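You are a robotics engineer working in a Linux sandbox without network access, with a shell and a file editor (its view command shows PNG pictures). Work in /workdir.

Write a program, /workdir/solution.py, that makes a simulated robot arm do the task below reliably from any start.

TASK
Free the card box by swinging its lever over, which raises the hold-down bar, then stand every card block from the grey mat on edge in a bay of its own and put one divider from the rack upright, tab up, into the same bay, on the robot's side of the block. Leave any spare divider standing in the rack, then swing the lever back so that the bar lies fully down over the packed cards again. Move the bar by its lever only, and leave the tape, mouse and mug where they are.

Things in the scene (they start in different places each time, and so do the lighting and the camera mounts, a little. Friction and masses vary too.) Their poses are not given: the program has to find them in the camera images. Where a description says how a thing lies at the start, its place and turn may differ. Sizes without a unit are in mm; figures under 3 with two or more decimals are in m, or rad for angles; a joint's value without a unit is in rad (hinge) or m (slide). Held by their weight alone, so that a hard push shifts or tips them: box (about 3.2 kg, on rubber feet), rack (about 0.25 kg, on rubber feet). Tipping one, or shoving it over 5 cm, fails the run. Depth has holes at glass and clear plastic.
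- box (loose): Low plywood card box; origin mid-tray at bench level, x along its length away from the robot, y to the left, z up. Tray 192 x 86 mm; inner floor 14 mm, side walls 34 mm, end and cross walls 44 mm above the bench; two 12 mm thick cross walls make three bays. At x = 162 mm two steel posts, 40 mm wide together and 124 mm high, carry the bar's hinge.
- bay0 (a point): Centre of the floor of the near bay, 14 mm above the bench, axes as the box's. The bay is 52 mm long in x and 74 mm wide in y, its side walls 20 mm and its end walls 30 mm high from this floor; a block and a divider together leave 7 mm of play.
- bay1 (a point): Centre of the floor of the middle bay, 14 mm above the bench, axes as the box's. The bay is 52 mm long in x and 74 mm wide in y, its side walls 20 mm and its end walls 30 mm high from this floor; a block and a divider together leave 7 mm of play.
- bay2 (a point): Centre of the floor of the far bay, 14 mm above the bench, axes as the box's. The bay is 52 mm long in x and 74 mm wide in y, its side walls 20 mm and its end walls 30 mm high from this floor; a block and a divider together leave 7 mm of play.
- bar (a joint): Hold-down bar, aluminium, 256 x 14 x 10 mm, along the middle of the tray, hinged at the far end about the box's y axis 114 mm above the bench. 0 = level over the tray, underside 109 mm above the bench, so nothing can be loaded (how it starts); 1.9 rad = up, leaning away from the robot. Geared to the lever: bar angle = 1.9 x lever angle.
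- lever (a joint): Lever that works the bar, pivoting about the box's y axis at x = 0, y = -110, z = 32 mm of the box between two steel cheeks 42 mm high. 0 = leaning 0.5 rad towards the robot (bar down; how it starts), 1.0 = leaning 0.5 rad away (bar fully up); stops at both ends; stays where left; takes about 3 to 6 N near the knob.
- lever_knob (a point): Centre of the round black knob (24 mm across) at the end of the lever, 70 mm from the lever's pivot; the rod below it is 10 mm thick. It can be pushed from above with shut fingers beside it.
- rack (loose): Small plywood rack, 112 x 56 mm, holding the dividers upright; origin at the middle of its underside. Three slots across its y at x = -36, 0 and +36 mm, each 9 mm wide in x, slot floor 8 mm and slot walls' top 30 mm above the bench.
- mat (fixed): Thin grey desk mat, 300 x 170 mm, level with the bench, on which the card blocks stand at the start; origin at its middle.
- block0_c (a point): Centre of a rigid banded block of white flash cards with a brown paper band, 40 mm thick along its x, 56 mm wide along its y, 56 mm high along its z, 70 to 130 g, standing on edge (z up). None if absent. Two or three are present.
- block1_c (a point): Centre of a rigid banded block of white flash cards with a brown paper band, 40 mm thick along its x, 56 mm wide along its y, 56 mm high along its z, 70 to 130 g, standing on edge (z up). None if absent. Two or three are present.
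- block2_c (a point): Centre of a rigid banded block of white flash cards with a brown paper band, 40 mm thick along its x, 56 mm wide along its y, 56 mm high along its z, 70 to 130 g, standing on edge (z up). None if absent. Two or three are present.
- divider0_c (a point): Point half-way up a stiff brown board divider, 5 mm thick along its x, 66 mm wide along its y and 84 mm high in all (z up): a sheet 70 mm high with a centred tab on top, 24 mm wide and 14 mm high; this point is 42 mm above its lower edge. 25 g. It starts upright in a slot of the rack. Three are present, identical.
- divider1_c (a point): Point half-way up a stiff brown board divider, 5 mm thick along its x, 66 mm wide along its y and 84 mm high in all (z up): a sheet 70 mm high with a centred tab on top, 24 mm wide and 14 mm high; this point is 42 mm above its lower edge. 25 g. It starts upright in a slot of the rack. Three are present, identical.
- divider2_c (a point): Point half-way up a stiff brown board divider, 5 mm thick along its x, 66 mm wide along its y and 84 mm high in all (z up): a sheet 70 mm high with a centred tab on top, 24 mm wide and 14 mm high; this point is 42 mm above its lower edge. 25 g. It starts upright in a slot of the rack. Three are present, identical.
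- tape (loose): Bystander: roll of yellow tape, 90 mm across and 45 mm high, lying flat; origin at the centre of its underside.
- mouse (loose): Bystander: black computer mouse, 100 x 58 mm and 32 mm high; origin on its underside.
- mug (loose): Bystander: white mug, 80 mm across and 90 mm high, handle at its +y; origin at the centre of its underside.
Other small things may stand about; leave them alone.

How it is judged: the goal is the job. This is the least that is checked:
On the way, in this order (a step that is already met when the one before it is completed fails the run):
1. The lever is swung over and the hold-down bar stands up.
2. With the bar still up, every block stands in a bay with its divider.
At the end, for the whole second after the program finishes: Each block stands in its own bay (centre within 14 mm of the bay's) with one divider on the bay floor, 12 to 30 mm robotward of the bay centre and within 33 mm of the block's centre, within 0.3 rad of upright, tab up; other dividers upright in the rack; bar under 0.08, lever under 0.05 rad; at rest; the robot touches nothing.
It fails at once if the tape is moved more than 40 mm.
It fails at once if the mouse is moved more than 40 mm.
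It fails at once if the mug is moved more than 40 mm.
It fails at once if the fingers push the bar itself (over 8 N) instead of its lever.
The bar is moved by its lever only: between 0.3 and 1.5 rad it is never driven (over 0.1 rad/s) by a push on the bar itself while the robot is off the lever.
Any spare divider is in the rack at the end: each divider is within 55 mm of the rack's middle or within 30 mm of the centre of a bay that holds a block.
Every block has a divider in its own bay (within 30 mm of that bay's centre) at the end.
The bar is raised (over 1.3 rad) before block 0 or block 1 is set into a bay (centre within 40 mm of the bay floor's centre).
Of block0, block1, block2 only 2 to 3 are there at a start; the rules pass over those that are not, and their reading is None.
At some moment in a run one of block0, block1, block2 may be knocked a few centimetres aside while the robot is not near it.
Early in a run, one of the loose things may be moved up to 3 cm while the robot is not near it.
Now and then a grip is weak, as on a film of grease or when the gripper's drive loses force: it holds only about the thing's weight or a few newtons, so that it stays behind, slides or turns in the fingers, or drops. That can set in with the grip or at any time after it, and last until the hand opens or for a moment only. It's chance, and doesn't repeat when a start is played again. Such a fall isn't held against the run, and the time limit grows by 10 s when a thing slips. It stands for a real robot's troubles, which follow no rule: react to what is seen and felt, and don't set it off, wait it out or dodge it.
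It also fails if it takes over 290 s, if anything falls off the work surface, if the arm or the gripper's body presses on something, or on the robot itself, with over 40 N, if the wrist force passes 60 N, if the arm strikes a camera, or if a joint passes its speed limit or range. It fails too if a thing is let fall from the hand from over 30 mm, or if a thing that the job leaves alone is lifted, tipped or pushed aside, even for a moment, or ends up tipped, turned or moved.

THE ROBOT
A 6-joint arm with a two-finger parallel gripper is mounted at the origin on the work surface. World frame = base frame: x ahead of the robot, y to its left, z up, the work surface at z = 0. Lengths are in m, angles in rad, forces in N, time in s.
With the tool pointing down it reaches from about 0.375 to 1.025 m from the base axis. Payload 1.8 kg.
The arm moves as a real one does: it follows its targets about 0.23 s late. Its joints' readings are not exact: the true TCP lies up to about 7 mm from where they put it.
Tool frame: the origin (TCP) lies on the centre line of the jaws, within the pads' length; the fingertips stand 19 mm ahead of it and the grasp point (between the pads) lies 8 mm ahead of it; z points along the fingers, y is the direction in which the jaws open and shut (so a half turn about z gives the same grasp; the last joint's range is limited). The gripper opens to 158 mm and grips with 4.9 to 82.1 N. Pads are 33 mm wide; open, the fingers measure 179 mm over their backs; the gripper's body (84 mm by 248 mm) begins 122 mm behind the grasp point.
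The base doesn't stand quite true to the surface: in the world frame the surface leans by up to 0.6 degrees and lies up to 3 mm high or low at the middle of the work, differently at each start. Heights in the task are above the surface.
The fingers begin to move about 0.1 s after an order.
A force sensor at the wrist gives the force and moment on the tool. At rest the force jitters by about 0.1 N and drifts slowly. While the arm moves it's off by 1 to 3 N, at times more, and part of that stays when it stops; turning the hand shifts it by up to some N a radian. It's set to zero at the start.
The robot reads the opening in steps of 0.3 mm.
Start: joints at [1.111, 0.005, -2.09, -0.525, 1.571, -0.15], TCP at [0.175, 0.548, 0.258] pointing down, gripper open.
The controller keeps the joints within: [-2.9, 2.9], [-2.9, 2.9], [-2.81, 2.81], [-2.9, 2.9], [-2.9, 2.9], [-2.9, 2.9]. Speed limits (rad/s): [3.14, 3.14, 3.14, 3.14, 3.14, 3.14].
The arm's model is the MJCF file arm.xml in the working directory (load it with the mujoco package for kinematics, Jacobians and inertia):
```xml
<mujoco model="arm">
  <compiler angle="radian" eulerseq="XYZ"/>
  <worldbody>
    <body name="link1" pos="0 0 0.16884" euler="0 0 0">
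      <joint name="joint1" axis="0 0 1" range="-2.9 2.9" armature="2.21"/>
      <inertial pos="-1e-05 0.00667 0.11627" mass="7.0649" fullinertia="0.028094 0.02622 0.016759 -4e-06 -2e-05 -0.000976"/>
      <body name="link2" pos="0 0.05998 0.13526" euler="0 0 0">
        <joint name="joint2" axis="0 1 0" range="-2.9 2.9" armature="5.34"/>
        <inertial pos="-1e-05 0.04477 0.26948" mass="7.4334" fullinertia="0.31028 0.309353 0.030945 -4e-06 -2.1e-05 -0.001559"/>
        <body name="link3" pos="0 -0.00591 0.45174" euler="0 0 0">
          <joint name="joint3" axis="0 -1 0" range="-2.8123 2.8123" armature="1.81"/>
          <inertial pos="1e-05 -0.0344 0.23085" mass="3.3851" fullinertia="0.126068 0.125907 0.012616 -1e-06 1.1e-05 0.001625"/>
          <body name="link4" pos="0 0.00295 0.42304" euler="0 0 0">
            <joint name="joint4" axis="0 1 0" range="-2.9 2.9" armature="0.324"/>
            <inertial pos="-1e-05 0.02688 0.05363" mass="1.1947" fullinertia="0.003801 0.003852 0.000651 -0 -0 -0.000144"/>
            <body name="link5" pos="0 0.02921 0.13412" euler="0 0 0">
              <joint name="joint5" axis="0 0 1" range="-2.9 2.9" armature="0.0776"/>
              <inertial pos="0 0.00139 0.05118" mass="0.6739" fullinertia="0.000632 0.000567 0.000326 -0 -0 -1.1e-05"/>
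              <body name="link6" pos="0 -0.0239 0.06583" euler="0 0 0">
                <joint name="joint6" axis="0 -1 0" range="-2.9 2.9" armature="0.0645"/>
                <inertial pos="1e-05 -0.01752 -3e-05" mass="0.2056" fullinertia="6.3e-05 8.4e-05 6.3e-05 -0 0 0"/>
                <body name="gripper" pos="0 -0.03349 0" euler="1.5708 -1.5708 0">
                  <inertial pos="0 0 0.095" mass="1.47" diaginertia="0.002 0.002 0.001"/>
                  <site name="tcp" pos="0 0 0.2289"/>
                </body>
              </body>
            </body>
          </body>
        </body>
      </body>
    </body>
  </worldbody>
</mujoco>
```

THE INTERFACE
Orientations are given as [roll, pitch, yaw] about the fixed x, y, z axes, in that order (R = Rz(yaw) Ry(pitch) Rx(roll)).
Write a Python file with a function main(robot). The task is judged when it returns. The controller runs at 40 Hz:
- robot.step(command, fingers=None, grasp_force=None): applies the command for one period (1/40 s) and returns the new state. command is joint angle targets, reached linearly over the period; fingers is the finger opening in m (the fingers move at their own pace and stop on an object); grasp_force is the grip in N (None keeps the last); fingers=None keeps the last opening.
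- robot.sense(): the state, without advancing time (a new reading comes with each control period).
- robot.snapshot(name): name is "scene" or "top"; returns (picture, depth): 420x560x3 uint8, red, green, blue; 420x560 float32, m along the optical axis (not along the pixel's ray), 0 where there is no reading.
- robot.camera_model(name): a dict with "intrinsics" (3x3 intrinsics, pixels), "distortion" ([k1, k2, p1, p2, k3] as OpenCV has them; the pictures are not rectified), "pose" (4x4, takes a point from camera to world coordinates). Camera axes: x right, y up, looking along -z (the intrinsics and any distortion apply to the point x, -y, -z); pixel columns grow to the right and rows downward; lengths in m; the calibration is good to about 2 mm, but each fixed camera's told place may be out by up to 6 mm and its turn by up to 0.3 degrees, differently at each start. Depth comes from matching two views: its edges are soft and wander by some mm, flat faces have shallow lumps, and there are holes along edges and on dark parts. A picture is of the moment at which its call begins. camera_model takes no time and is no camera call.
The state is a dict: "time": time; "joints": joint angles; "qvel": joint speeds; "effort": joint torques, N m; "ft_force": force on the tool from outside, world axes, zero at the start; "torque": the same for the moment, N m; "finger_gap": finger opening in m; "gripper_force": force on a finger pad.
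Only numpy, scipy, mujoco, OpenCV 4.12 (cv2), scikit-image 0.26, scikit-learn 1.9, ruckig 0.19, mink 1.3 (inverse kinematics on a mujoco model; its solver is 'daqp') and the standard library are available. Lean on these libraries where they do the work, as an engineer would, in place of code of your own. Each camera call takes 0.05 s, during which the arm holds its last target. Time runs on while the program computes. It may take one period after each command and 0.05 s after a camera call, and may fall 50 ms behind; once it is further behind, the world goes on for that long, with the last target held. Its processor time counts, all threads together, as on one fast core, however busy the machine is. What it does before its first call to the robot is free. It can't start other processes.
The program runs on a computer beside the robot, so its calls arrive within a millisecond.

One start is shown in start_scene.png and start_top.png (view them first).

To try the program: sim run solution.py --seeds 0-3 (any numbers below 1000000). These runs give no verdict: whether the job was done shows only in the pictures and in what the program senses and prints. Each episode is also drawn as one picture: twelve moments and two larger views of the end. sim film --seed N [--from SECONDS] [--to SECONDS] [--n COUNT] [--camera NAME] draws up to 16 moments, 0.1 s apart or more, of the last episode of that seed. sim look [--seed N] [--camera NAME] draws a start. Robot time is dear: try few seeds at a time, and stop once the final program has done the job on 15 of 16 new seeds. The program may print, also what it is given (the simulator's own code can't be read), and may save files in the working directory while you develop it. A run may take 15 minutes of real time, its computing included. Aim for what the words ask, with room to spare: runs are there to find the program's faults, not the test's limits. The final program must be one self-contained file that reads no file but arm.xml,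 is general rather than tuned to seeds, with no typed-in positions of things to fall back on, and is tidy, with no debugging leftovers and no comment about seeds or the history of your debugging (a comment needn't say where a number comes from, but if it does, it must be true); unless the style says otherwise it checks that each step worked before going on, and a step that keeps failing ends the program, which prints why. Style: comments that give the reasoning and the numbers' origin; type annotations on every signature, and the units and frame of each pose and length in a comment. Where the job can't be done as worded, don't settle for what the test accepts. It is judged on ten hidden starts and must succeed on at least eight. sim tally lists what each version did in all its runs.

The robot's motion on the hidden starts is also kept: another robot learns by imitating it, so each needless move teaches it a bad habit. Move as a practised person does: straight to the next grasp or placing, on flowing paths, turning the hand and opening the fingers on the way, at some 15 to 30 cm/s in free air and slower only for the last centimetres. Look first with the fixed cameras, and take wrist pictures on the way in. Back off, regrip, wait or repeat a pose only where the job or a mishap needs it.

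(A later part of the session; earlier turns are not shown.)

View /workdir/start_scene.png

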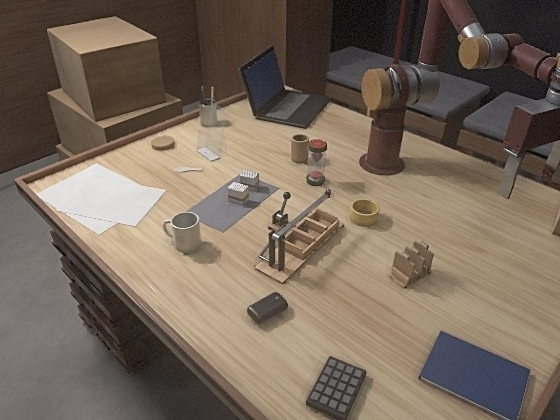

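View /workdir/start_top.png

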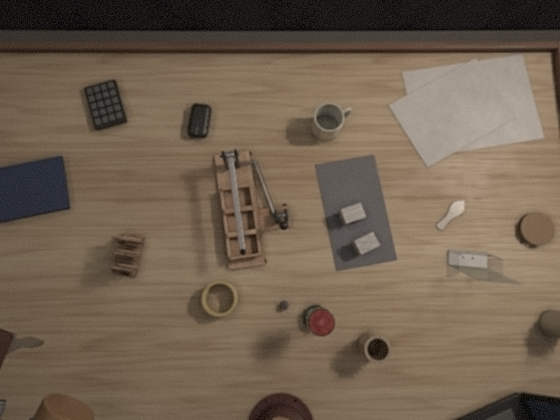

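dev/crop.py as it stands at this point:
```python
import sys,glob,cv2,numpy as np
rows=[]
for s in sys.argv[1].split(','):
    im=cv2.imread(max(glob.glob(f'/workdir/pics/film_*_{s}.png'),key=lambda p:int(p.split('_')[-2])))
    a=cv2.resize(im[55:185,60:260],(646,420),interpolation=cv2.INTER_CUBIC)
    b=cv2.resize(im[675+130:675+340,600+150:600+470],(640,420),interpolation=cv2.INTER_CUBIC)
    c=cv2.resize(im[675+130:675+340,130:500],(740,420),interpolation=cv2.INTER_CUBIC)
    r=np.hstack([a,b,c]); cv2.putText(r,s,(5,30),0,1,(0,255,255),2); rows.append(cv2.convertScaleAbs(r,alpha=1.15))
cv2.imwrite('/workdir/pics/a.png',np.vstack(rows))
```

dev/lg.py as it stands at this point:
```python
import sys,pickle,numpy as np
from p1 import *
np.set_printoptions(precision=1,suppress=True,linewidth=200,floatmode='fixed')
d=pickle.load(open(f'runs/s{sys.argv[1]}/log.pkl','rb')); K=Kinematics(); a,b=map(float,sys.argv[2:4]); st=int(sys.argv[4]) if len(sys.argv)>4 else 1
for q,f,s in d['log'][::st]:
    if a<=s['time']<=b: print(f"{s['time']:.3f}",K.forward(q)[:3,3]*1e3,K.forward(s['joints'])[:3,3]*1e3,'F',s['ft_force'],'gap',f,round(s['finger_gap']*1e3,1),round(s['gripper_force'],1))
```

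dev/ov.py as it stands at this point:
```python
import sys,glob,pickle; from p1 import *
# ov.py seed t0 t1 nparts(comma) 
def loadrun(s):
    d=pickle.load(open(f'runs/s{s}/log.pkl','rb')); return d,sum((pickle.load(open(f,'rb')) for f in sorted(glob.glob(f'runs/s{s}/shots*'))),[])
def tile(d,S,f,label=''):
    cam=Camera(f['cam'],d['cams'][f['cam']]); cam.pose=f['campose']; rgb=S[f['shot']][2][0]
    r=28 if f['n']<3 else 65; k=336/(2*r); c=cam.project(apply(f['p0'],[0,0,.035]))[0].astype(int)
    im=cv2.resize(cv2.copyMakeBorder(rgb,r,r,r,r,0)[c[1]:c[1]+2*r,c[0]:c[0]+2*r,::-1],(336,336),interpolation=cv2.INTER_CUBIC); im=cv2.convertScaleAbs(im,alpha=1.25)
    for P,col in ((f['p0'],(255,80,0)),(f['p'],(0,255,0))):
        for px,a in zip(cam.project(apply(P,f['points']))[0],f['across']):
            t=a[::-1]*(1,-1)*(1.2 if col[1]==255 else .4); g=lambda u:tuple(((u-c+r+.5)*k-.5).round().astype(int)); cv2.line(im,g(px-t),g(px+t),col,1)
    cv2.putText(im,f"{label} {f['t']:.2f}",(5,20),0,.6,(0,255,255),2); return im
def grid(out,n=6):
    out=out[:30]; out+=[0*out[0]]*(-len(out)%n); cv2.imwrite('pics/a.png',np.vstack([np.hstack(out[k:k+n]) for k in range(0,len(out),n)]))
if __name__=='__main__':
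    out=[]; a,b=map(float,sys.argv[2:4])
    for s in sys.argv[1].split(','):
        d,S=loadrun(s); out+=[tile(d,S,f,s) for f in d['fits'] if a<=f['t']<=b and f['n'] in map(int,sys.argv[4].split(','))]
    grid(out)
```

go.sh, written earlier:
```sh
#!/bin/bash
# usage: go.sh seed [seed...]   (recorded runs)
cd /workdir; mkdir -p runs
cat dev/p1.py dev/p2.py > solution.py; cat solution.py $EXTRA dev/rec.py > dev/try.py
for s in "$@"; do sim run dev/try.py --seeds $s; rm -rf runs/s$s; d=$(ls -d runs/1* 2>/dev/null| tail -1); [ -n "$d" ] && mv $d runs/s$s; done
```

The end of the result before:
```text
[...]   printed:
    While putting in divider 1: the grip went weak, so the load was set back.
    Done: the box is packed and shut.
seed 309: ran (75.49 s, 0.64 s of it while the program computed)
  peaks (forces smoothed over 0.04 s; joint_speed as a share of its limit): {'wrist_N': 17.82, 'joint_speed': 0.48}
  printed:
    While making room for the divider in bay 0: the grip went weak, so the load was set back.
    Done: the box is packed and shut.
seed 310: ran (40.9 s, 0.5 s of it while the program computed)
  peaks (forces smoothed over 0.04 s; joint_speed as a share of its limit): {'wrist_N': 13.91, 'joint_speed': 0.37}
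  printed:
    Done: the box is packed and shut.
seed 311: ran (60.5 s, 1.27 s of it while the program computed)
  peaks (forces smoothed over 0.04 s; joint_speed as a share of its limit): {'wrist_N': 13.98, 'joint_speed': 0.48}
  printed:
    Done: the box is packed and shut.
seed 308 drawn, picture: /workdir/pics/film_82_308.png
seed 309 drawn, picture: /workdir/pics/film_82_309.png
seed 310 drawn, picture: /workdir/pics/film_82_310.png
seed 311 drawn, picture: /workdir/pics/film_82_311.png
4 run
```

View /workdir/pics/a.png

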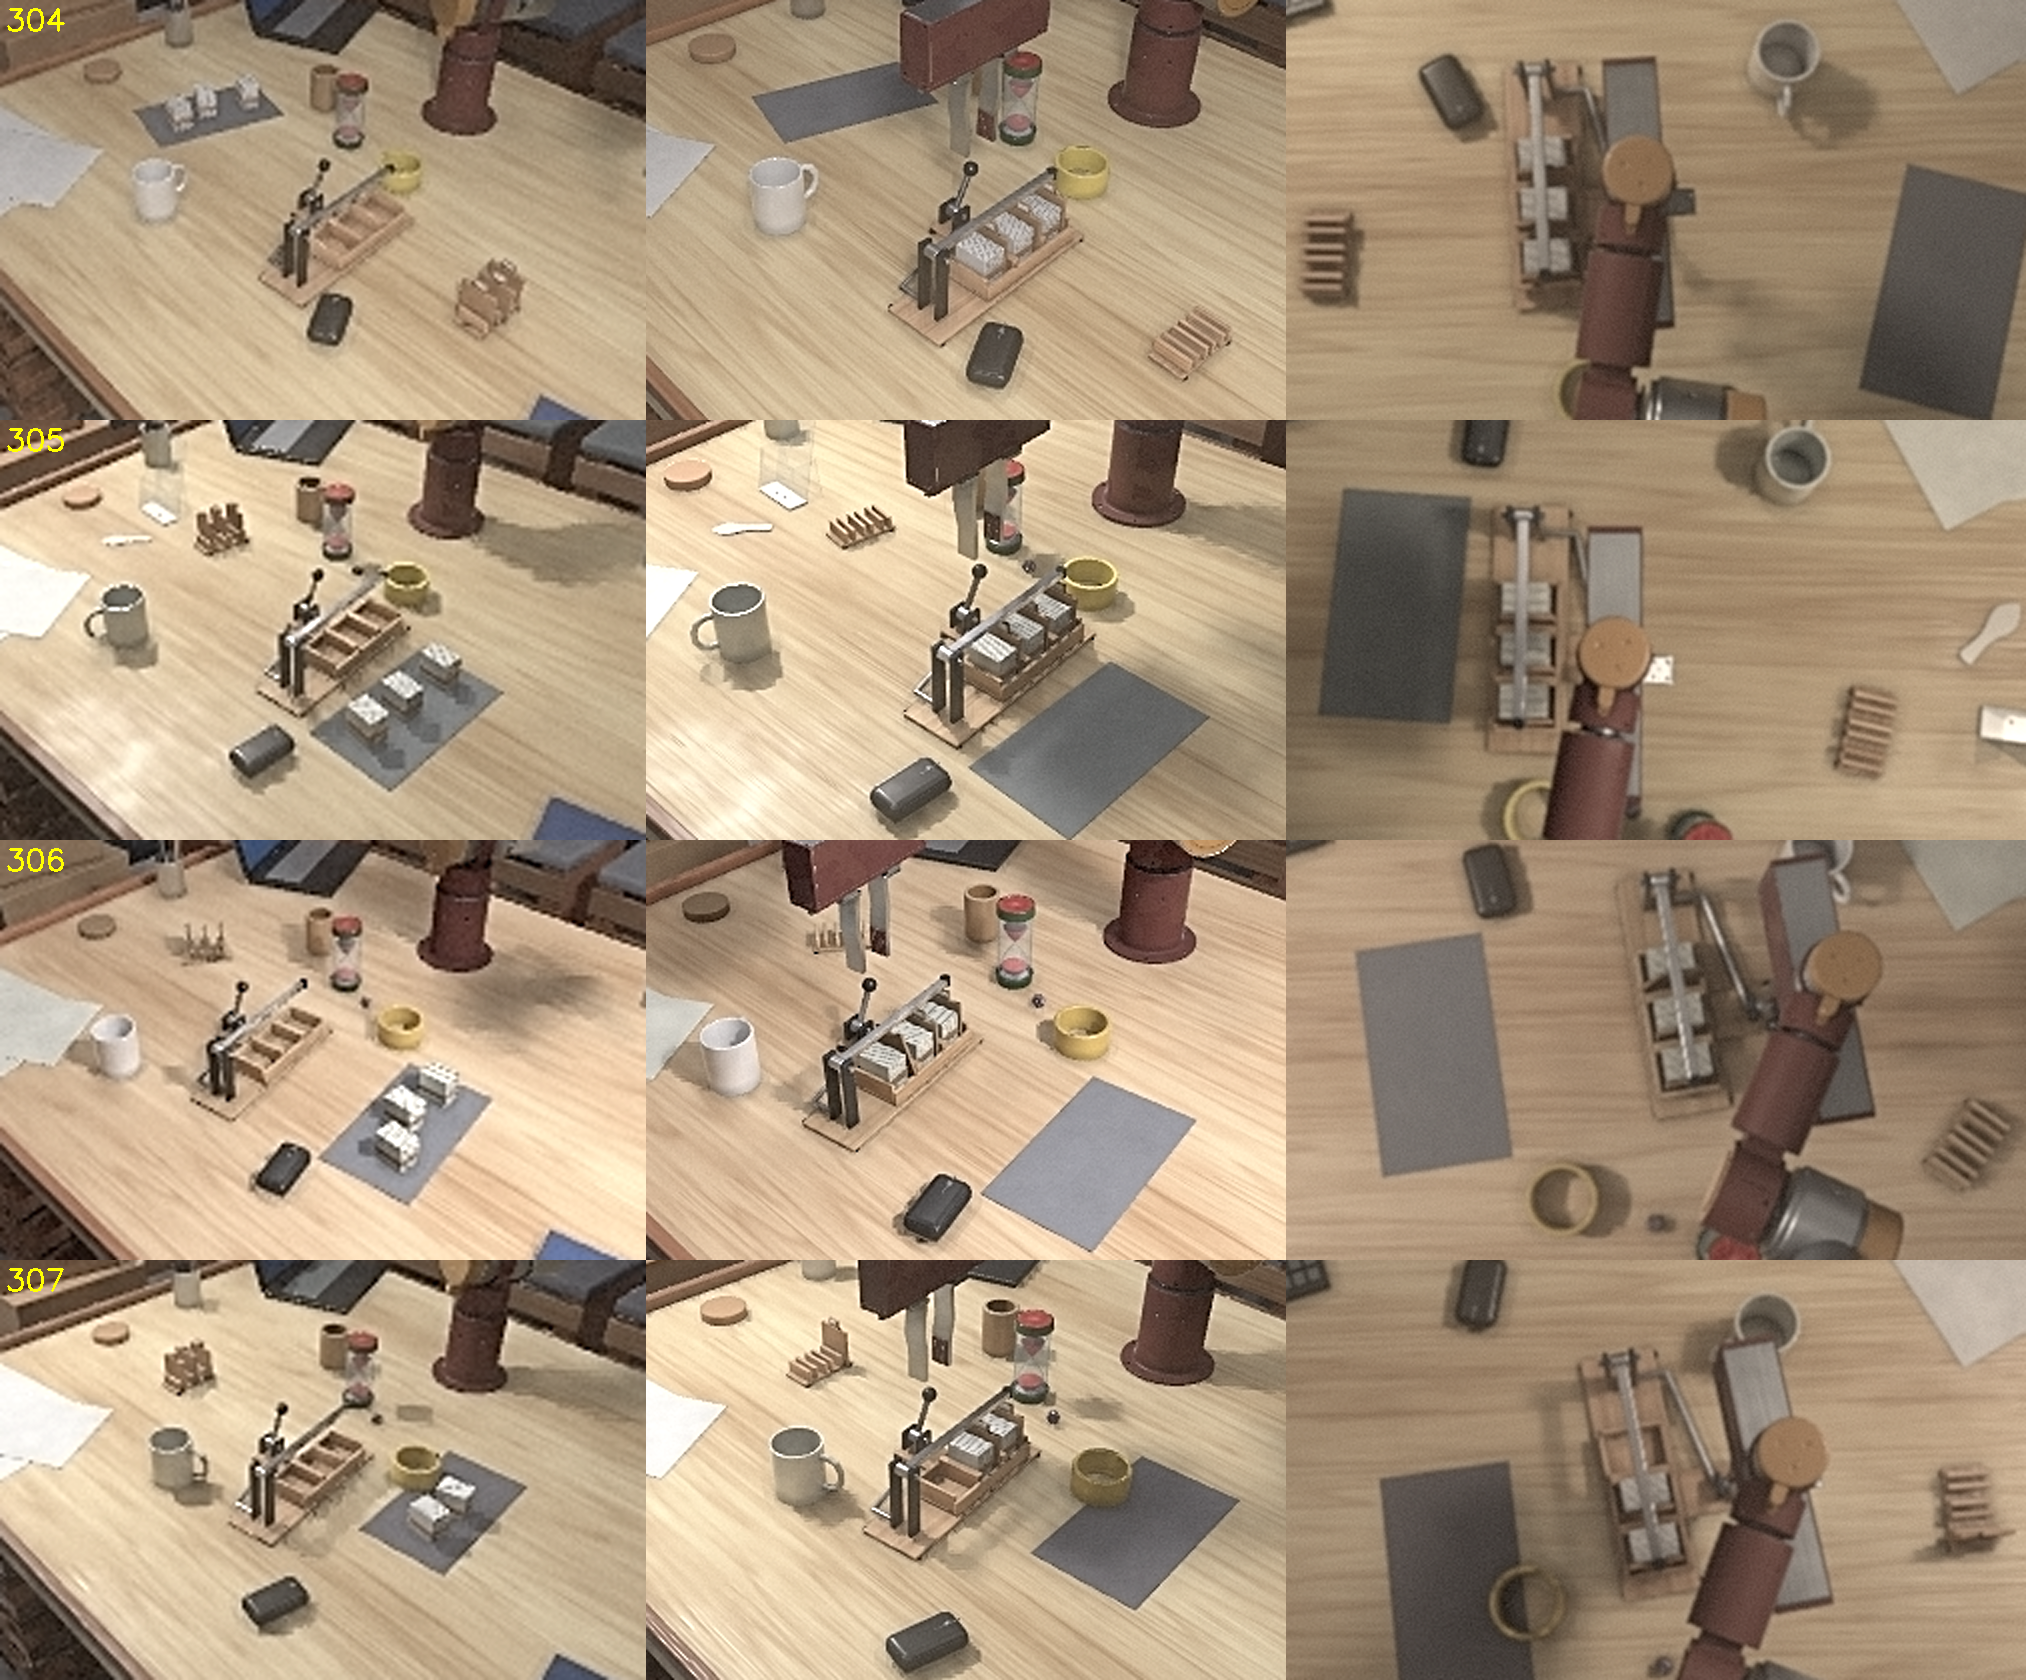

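```bash
cd /workdir; python -c "
import cv2,numpy as np
im=cv2.imread('pics/film_78_306.png')
a=cv2.resize(im[675+185:675+275,600+225:600+335],None,fx=8,fy=8,interpolation=cv2.INTER_CUBIC)
b=cv2.resize(im[675+165:675+255,275:385],None,fx=8,fy=8,interpolation=cv2.INTER_CUBIC)
cv2.imwrite('pics/b.png',cv2.convertScaleAbs(np.hstack([a,b]),alpha=1.3))"
```

View /workdir/pics/b.png

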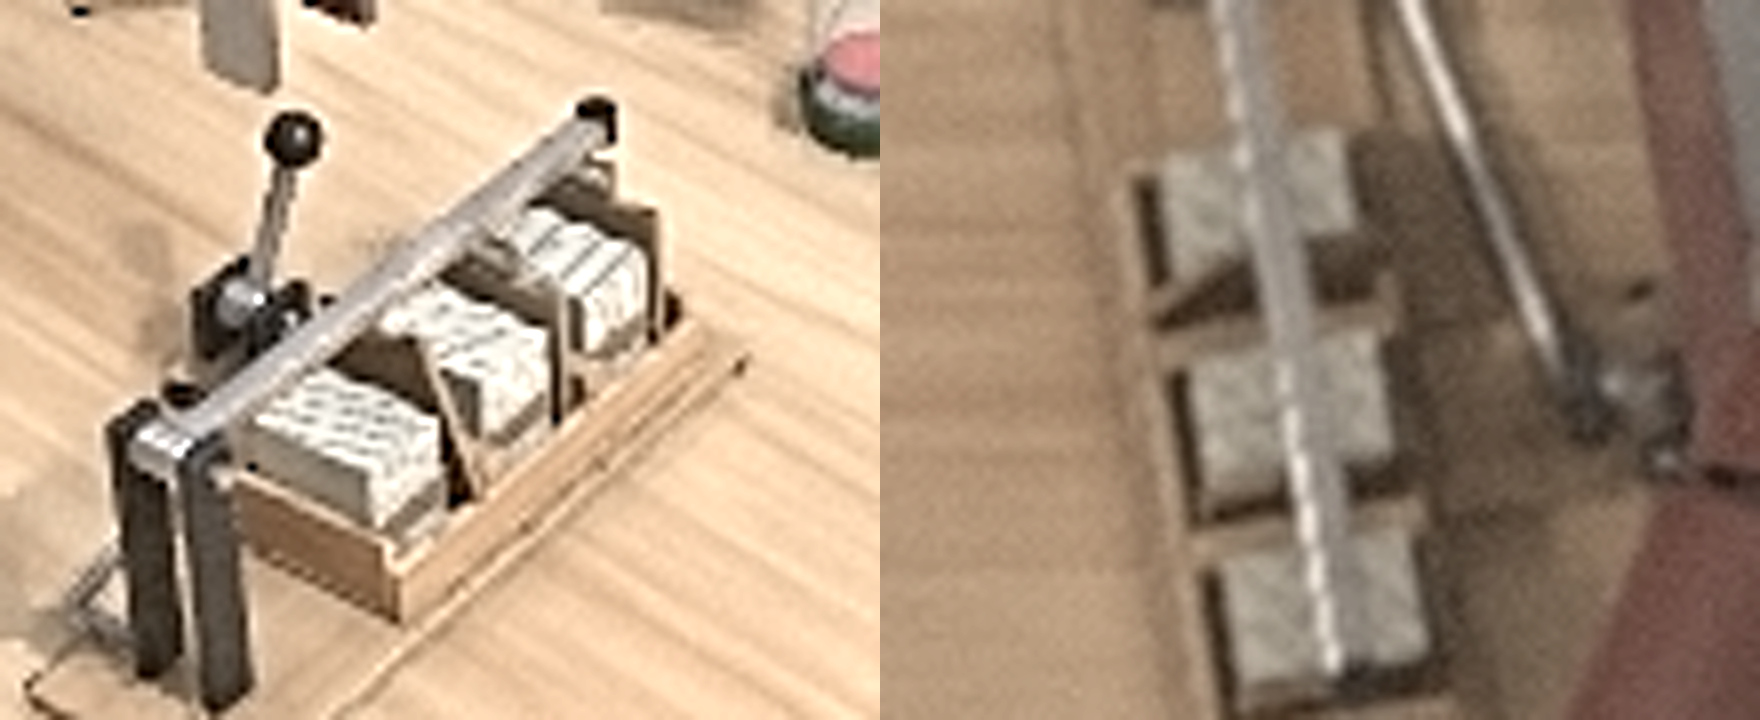

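```bash
cd /workdir; sim film --seed 306 --from 31 --to 43 --n 16 --camera scene; python dev/crop.py 308,309,310,311
```

View /workdir/pics/a.png

```text
picture: /workdir/pics/part_4_306.png
```

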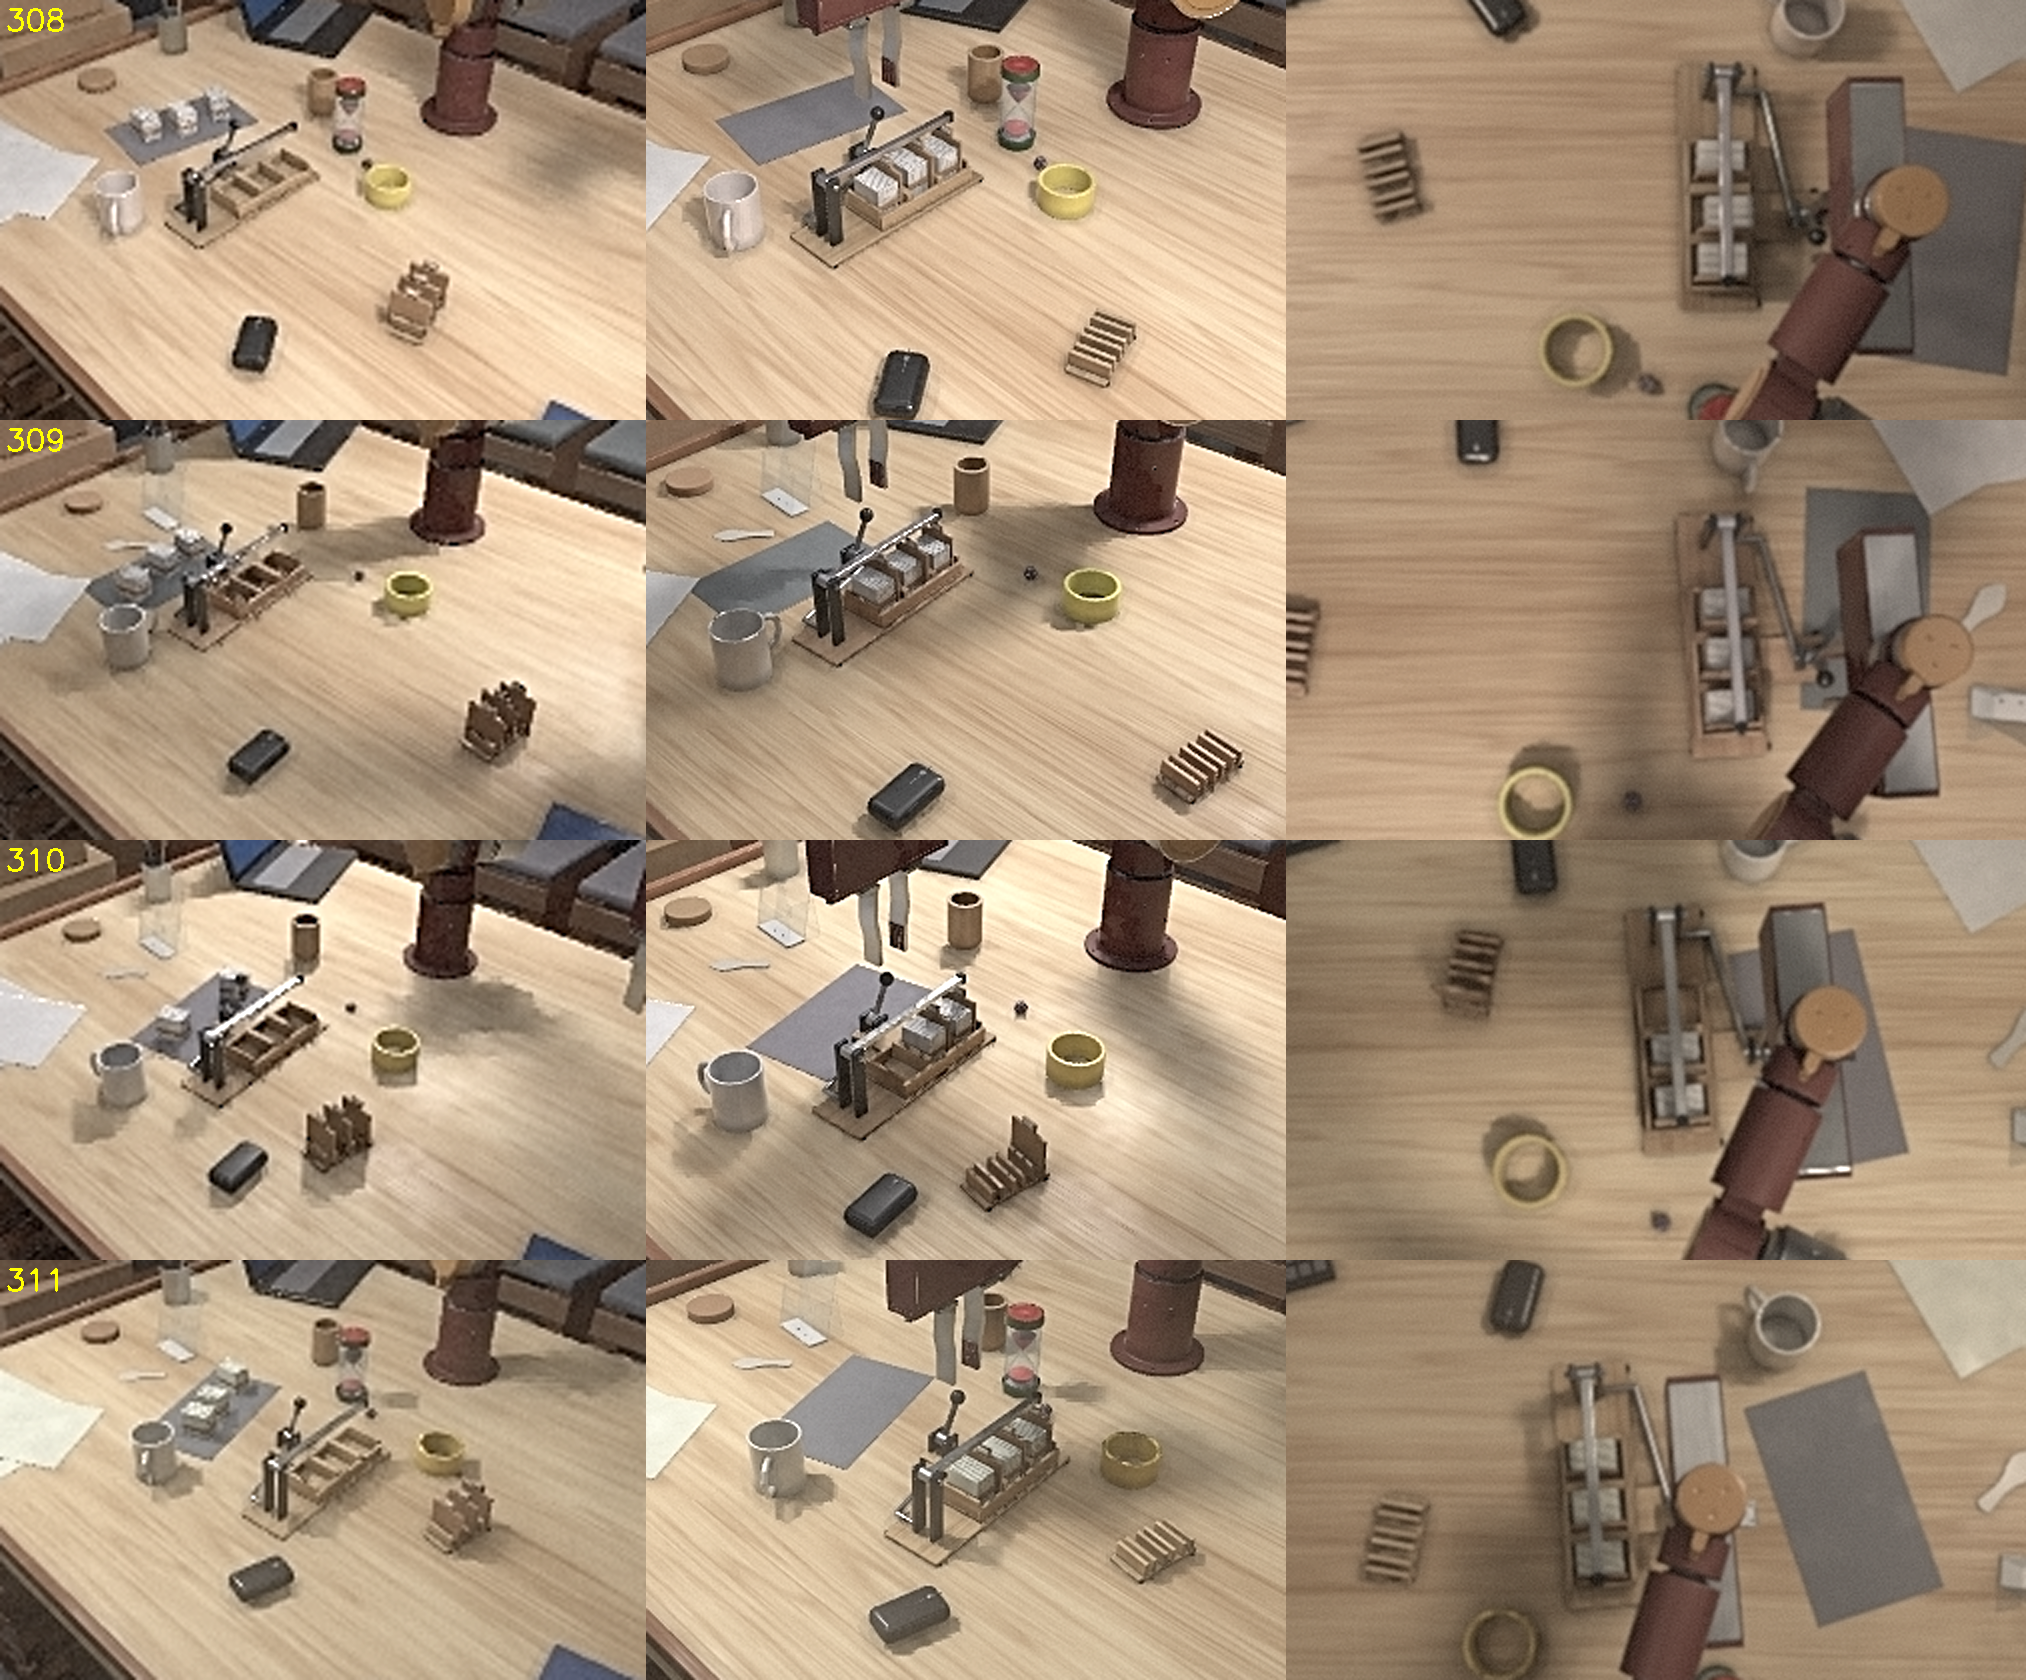

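View /workdir/pics/part_4_306.png

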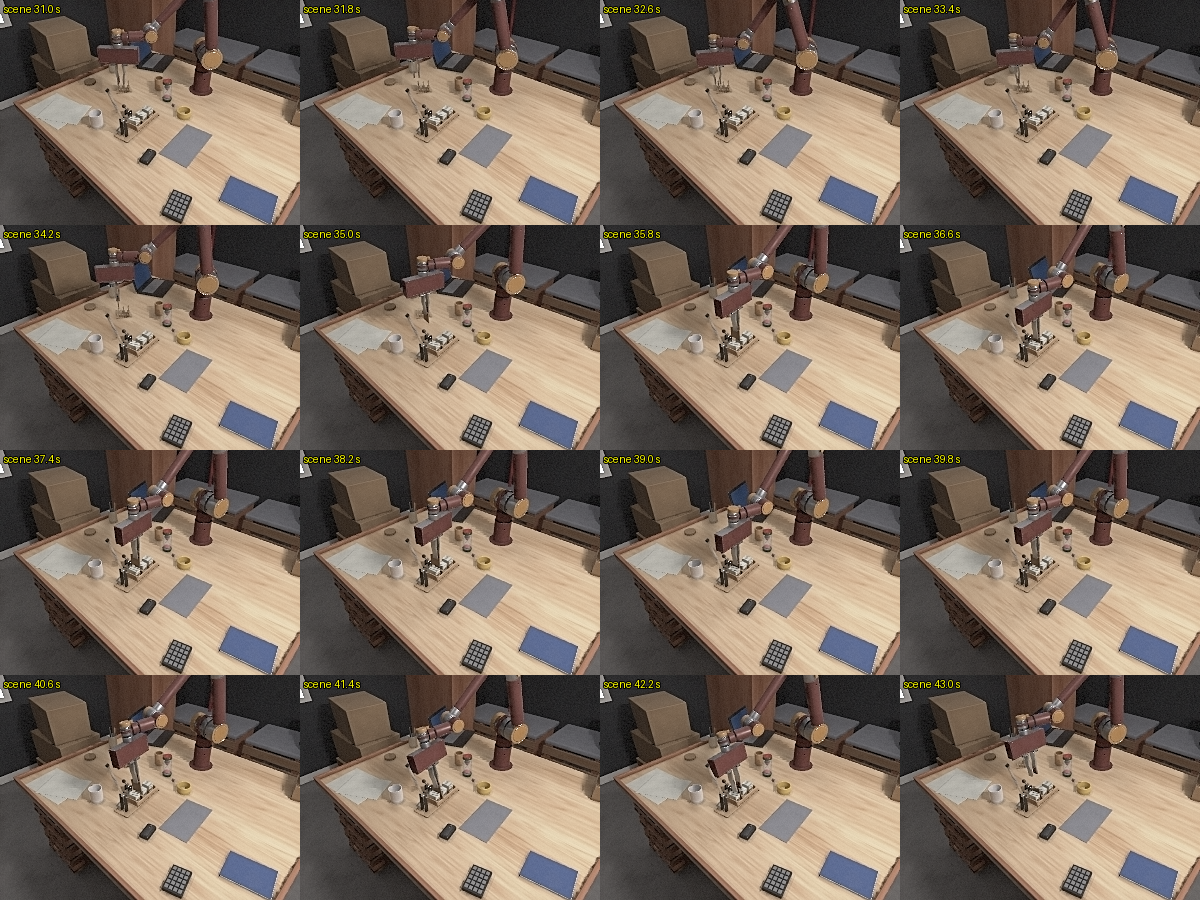

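```bash
cd /workdir; dev/go.sh 306; python dev/lg.py 306 35.5 42.5 4; python dev/ov.py 306 29 43 2,13
```

View /workdir/pics/a.png

```text
seed 306: ran (70.66 s, 1.06 s of it while the program computed)
  peaks (forces smoothed over 0.04 s; joint_speed as a share of its limit): {'wrist_N': 16.48, 'joint_speed': 0.52}
  printed:
     34.29 While putting in divider 1: the grip went weak, so the load was set back.
     69.24 Done: the box is packed and shut.
    weak force: 33.49:5.4 33.77:5.2 33.84:5.0 33.92:5.0 33.99:5.0 34.07:5.0 59.39:6.8
seed 306 drawn, picture: /workdir/pics/film_83_306.png
1 run
35.517 [ 430.3 -433.6  155.3] [ 429.9 -433.7  153.9] F [ 0.3 -0.6 -1.3] gap 0.028 27.9 0.0
35.617 [ 432.7 -425.5  160.8] [ 429.9 -433.7  154.2] F [ 0.6 -1.0 -1.8] gap 0.028 27.9 0.0
35.717 [ 438.5 -405.9  163.4] [ 430.4 -431.8  156.5] F [-0.3 -1.0 -2.9] gap 0.028 27.9 0.0
35.817 [ 446.7 -378.4  174.2] [ 435.8 -425.3  163.6] F [-0.7 -3.5 -0.8] gap 0.028 27.9 0.0
35.917 [ 454.7 -351.3  197.2] [ 440.4 -404.7  167.0] F [ 0.2 -0.0 -1.3] gap 0.028 27.9 0.0
36.017 [ 462.3 -325.3  224.3] [ 446.7 -379.1  177.6] F [ 0.6  0.5 -4.6] gap 0.028 27.9 0.0
36.117 [ 469.9 -299.3  247.0] [ 455.4 -354.8  199.1] F [ 0.8  0.2 -1.2] gap 0.028 27.9 0.0
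36.217 [ 477.6 -273.3  258.6] [ 461.8 -327.5  220.1] F [ 0.9 -0.5 -2.3] gap 0.028 27.9 0.0
36.317 [ 485.3 -247.3  259.6] [ 469.5 -301.8  239.8] F [ 1.7 -1.6  0.6] gap 0.028 27.9 0.0
36.417 [ 493.0 -221.2  257.6] [ 477.6 -276.2  252.4] F [ 0.9  0.3 -0.5] gap 0.028 27.9 0.0
36.517 [ 500.7 -195.2  257.7] [ 486.7 -251.5  259.1] F [0.5 0.4 0.3] gap 0.028 27.9 0.0
36.617 [ 508.4 -169.1  257.9] [ 494.1 -225.2  260.3] F [ 0.0  0.0 -2.4] gap 0.028 27.9 0.0
36.717 [ 516.0 -143.0  258.1] [ 501.2 -198.8  260.2] F [ 0.0 -0.2 -2.7] gap 0.028 27.9 0.0
36.817 [ 523.7 -117.0  258.3] [ 509.0 -172.8  260.7] F [ 0.3 -1.1  1.6] gap 0.028 27.9 0.0
36.917 [531.4 -90.9 258.5] [ 516.5 -146.7  260.9] F [ 1.1 -0.9 -1.7] gap 0.028 27.9 0.0
37.017 [539.0 -64.8 258.7] [ 523.3 -120.4  260.8] F [ 1.4 -1.5 -0.9] gap 0.028 27.9 0.0
37.117 [546.4 -39.8 258.9] [529.0 -93.6 260.8] F [-0.8  0.1 -2.2] gap 0.028 27.9 0.0
37.217 [551.0 -23.8 259.0] [535.8 -67.9 260.8] F [-0.2 -0.8 -2.4] gap 0.028 27.9 0.0
37.317 [552.4 -19.0 259.1] [542.2 -45.0 261.0] F [ 0.4  0.8 -0.3] gap 0.028 27.9 0.0
37.417 [551.9 -21.0 259.1] [546.1 -29.8 260.9] F [-0.6  2.2 -0.3] gap 0.028 27.9 0.0
37.517 [551.6 -21.8 259.0] [548.6 -23.6 260.3] F [-0.2  0.5 -1.2] gap 0.028 27.9 0.0
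37.717 [551.6 -21.8 259.0] [550.1 -21.9 258.8] F [ 0.1 -0.4 -1.6] gap 0.028 27.9 0.0
37.917 [551.6 -21.9 259.3] [550.5 -21.8 258.4] F [ 0.2 -0.9 -1.2] gap 0.028 27.9 0.0
38.017 [550.1 -27.3 258.1] [551.0 -21.8 258.7] F [ 0.5 -0.9 -1.1] gap 0.028 27.9 0.0
38.117 [545.3 -43.9 253.9] [551.4 -21.9 259.0] F [ 0.3 -0.0 -1.4] gap 0.028 27.9 0.0
38.217 [537.9 -69.4 247.4] [552.2 -28.1 259.5] F [ 0.4 -0.2 -0.3] gap 0.026000000000000002 27.9 0.0
38.317 [530.1 -96.5 240.6] [547.5 -44.5 254.1] F [-0.0  1.0 -0.1] gap 0.026000000000000002 26.3 0.0
38.417 [ 522.7 -121.9  234.1] [540.1 -66.9 246.8] F [-1.4 -1.1 -2.2] gap 0.026000000000000002 26.0 0.0
38.517 [ 515.4 -147.3  227.7] [533.8 -91.8 242.1] F [ 0.3 -0.7 -1.8] gap 0.026000000000000002 26.0 0.0
38.617 [ 508.0 -172.7  221.2] [ 527.2 -117.0  237.6] F [ 0.2 -0.7  0.4] gap 0.026000000000000002 26.0 0.0
38.717 [ 500.6 -198.0  214.8] [ 520.0 -142.5  231.5] F [ 1.2 -1.0 -2.9] gap 0.026000000000000002 26.0 0.0
38.817 [ 493.2 -223.4  208.4] [ 512.6 -167.9  225.0] F [ 0.3  0.5 -1.5] gap 0.026000000000000002 26.0 0.0
38.917 [ 485.8 -248.7  201.9] [ 505.4 -193.4  218.7] F [-1.7 -0.3 -0.4] gap 0.026000000000000002 26.0 0.0
39.017 [ 478.4 -274.1  195.5] [ 498.1 -218.9  212.2] F [-0.2  0.3 -1.9] gap 0.026000000000000002 26.0 0.0
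39.117 [ 471.0 -299.4  189.1] [ 490.4 -244.1  205.3] F [ 2.0 -1.8  0.4] gap 0.026000000000000002 26.0 0.0
39.217 [ 463.5 -324.8  182.7] [ 480.9 -267.9  196.2] F [-0.4 -0.9 -1.3] gap 0.026000000000000002 26.0 0.0
39.317 [ 456.1 -350.1  176.2] [ 473.0 -292.7  189.0] F [-0.0 -0.7 -0.8] gap 0.026000000000000002 26.0 0.0
39.467 [ 444.9 -388.1  166.6] [ 462.5 -331.1  179.8] F [ 0.3  0.4 -2.5] gap 0.026000000000000002 26.0 0.0
39.617 [ 434.7 -423.0  157.7] [ 451.5 -369.1  170.0] F [ 0.2 -1.2 -0.7] gap 0.026000000000000002 26.0 0.0
39.717 [ 431.4 -434.5  154.8] [ 444.5 -393.0  163.7] F [ 0.8  1.0 -1.3] gap 0.026000000000000002 26.0 0.0
39.817 [ 431.0 -436.1  148.7] [ 437.8 -413.4  158.3] F [-0.8 -0.5 -1.9] gap 0.026000000000000002 26.0 0.0
39.917 [ 431.7 -433.9  135.0] [ 434.5 -426.2  154.5] F [-0.1 -2.0 -0.7] gap 0.026000000000000002 26.0 0.0
40.017 [ 431.7 -433.7  123.1] [ 433.7 -431.8  147.5] F [ 0.0  0.1 -0.0] gap 0.026000000000000002 26.0 0.0
40.117 [ 431.8 -433.7  120.1] [ 434.5 -435.3  138.5] F [ 1.0 -1.5  0.5] gap 0.026000000000000002 26.0 0.0
40.217 [ 431.8 -433.7  115.9] [ 433.0 -434.0  127.7] F [-0.8 -1.3 -2.0] gap 0.026000000000000002 26.0 0.0
40.317 [ 431.8 -433.7  110.7] [ 432.6 -433.8  121.9] F [ 0.5 -1.1 -1.6] gap 0.026000000000000002 26.0 0.0
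40.417 [ 431.8 -433.7  105.7] [ 432.8 -434.5  117.6] F [ 1.2 -0.1 -0.9] gap 0.026000000000000002 26.0 0.0
40.517 [ 431.8 -433.6  100.7] [ 432.3 -434.0  111.9] F [-0.3 -1.0 -2.2] gap 0.026000000000000002 26.0 0.0
40.617 [ 431.8 -433.6   95.6] [ 432.1 -434.0  106.7] F [ 0.5 -0.7 -1.3] gap 0.026000000000000002 26.0 0.0
40.717 [ 431.8 -433.6   90.6] [ 432.0 -433.9  101.6] F [ 0.7 -0.9 -0.9] gap 0.026000000000000002 26.0 0.0
40.817 [ 431.8 -433.6   89.5] [ 431.9 -433.9   96.4] F [-0.3 -1.1 -0.7] gap 0.026000000000000002 26.0 0.0
40.917 [ 431.8 -433.6   90.6] [ 431.5 -433.4   91.9] F [ 0.1 -0.9 -1.9] gap 0.026000000000000002 26.0 0.0
41.117 [ 431.8 -433.6   90.7] [ 431.9 -434.0   91.2] F [-0.1 -0.9 -1.1] gap 0.0 8.4 0.0
41.217 [ 431.8 -433.5   90.7] [ 431.9 -433.9   91.1] F [ 0.1 -1.1 -1.1] gap 0.0 4.9 15.0
41.317 [ 431.8 -433.5   93.8] [ 431.9 -433.9   91.1] F [ 0.6 -0.9 -1.2] gap 0.0 4.9 15.0
41.417 [ 431.8 -433.5   98.8] [ 431.9 -433.9   91.1] F [ 0.2 -0.9 -1.1] gap 0.0 4.9 15.0
41.517 [ 431.8 -433.5  102.8] [ 431.3 -433.3   91.7] F [ 0.2 -1.1 -2.1] gap 0.0 4.9 15.0
41.617 [ 431.8 -433.5  106.8] [ 430.7 -432.1   95.0] F [ 0.4 -1.3 -1.1] gap 0.0 4.9 15.0
41.717 [ 431.8 -433.5  110.9] [ 430.4 -431.6   99.3] F [ 1.1 -1.0 -2.4] gap 0.0 4.9 15.0
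41.817 [ 431.8 -433.5  114.9] [ 430.6 -432.3  104.5] F [ 0.1 -1.2 -0.9] gap 0.0 4.9 15.0
41.917 [ 431.8 -433.6  118.4] [ 431.2 -432.9  109.5] F [ 1.2 -0.2 -1.4] gap 0.0 4.9 15.0
42.017 [ 431.8 -433.6  122.6] [ 431.4 -433.3  113.9] F [-0.2 -1.2 -1.3] gap 0.0 4.9 15.0
42.117 [ 432.0 -433.1  140.1] [ 431.4 -433.2  117.5] F [ 0.4 -0.4 -2.6] gap 0.0 4.9 15.0
42.217 [ 435.4 -425.5  161.7] [ 430.5 -432.1  124.4] F [-0.7 -0.4 -2.5] gap 0.0 4.9 15.0
42.317 [ 443.7 -406.9  178.8] [ 430.5 -432.2  140.4] F [-0.7 -2.2 -0.6] gap 0.0 4.9 15.0
42.417 [ 455.4 -380.7  184.8] [ 434.4 -425.6  159.3] F [-1.0 -2.7 -0.3] gap 0.0 4.9 15.0
```

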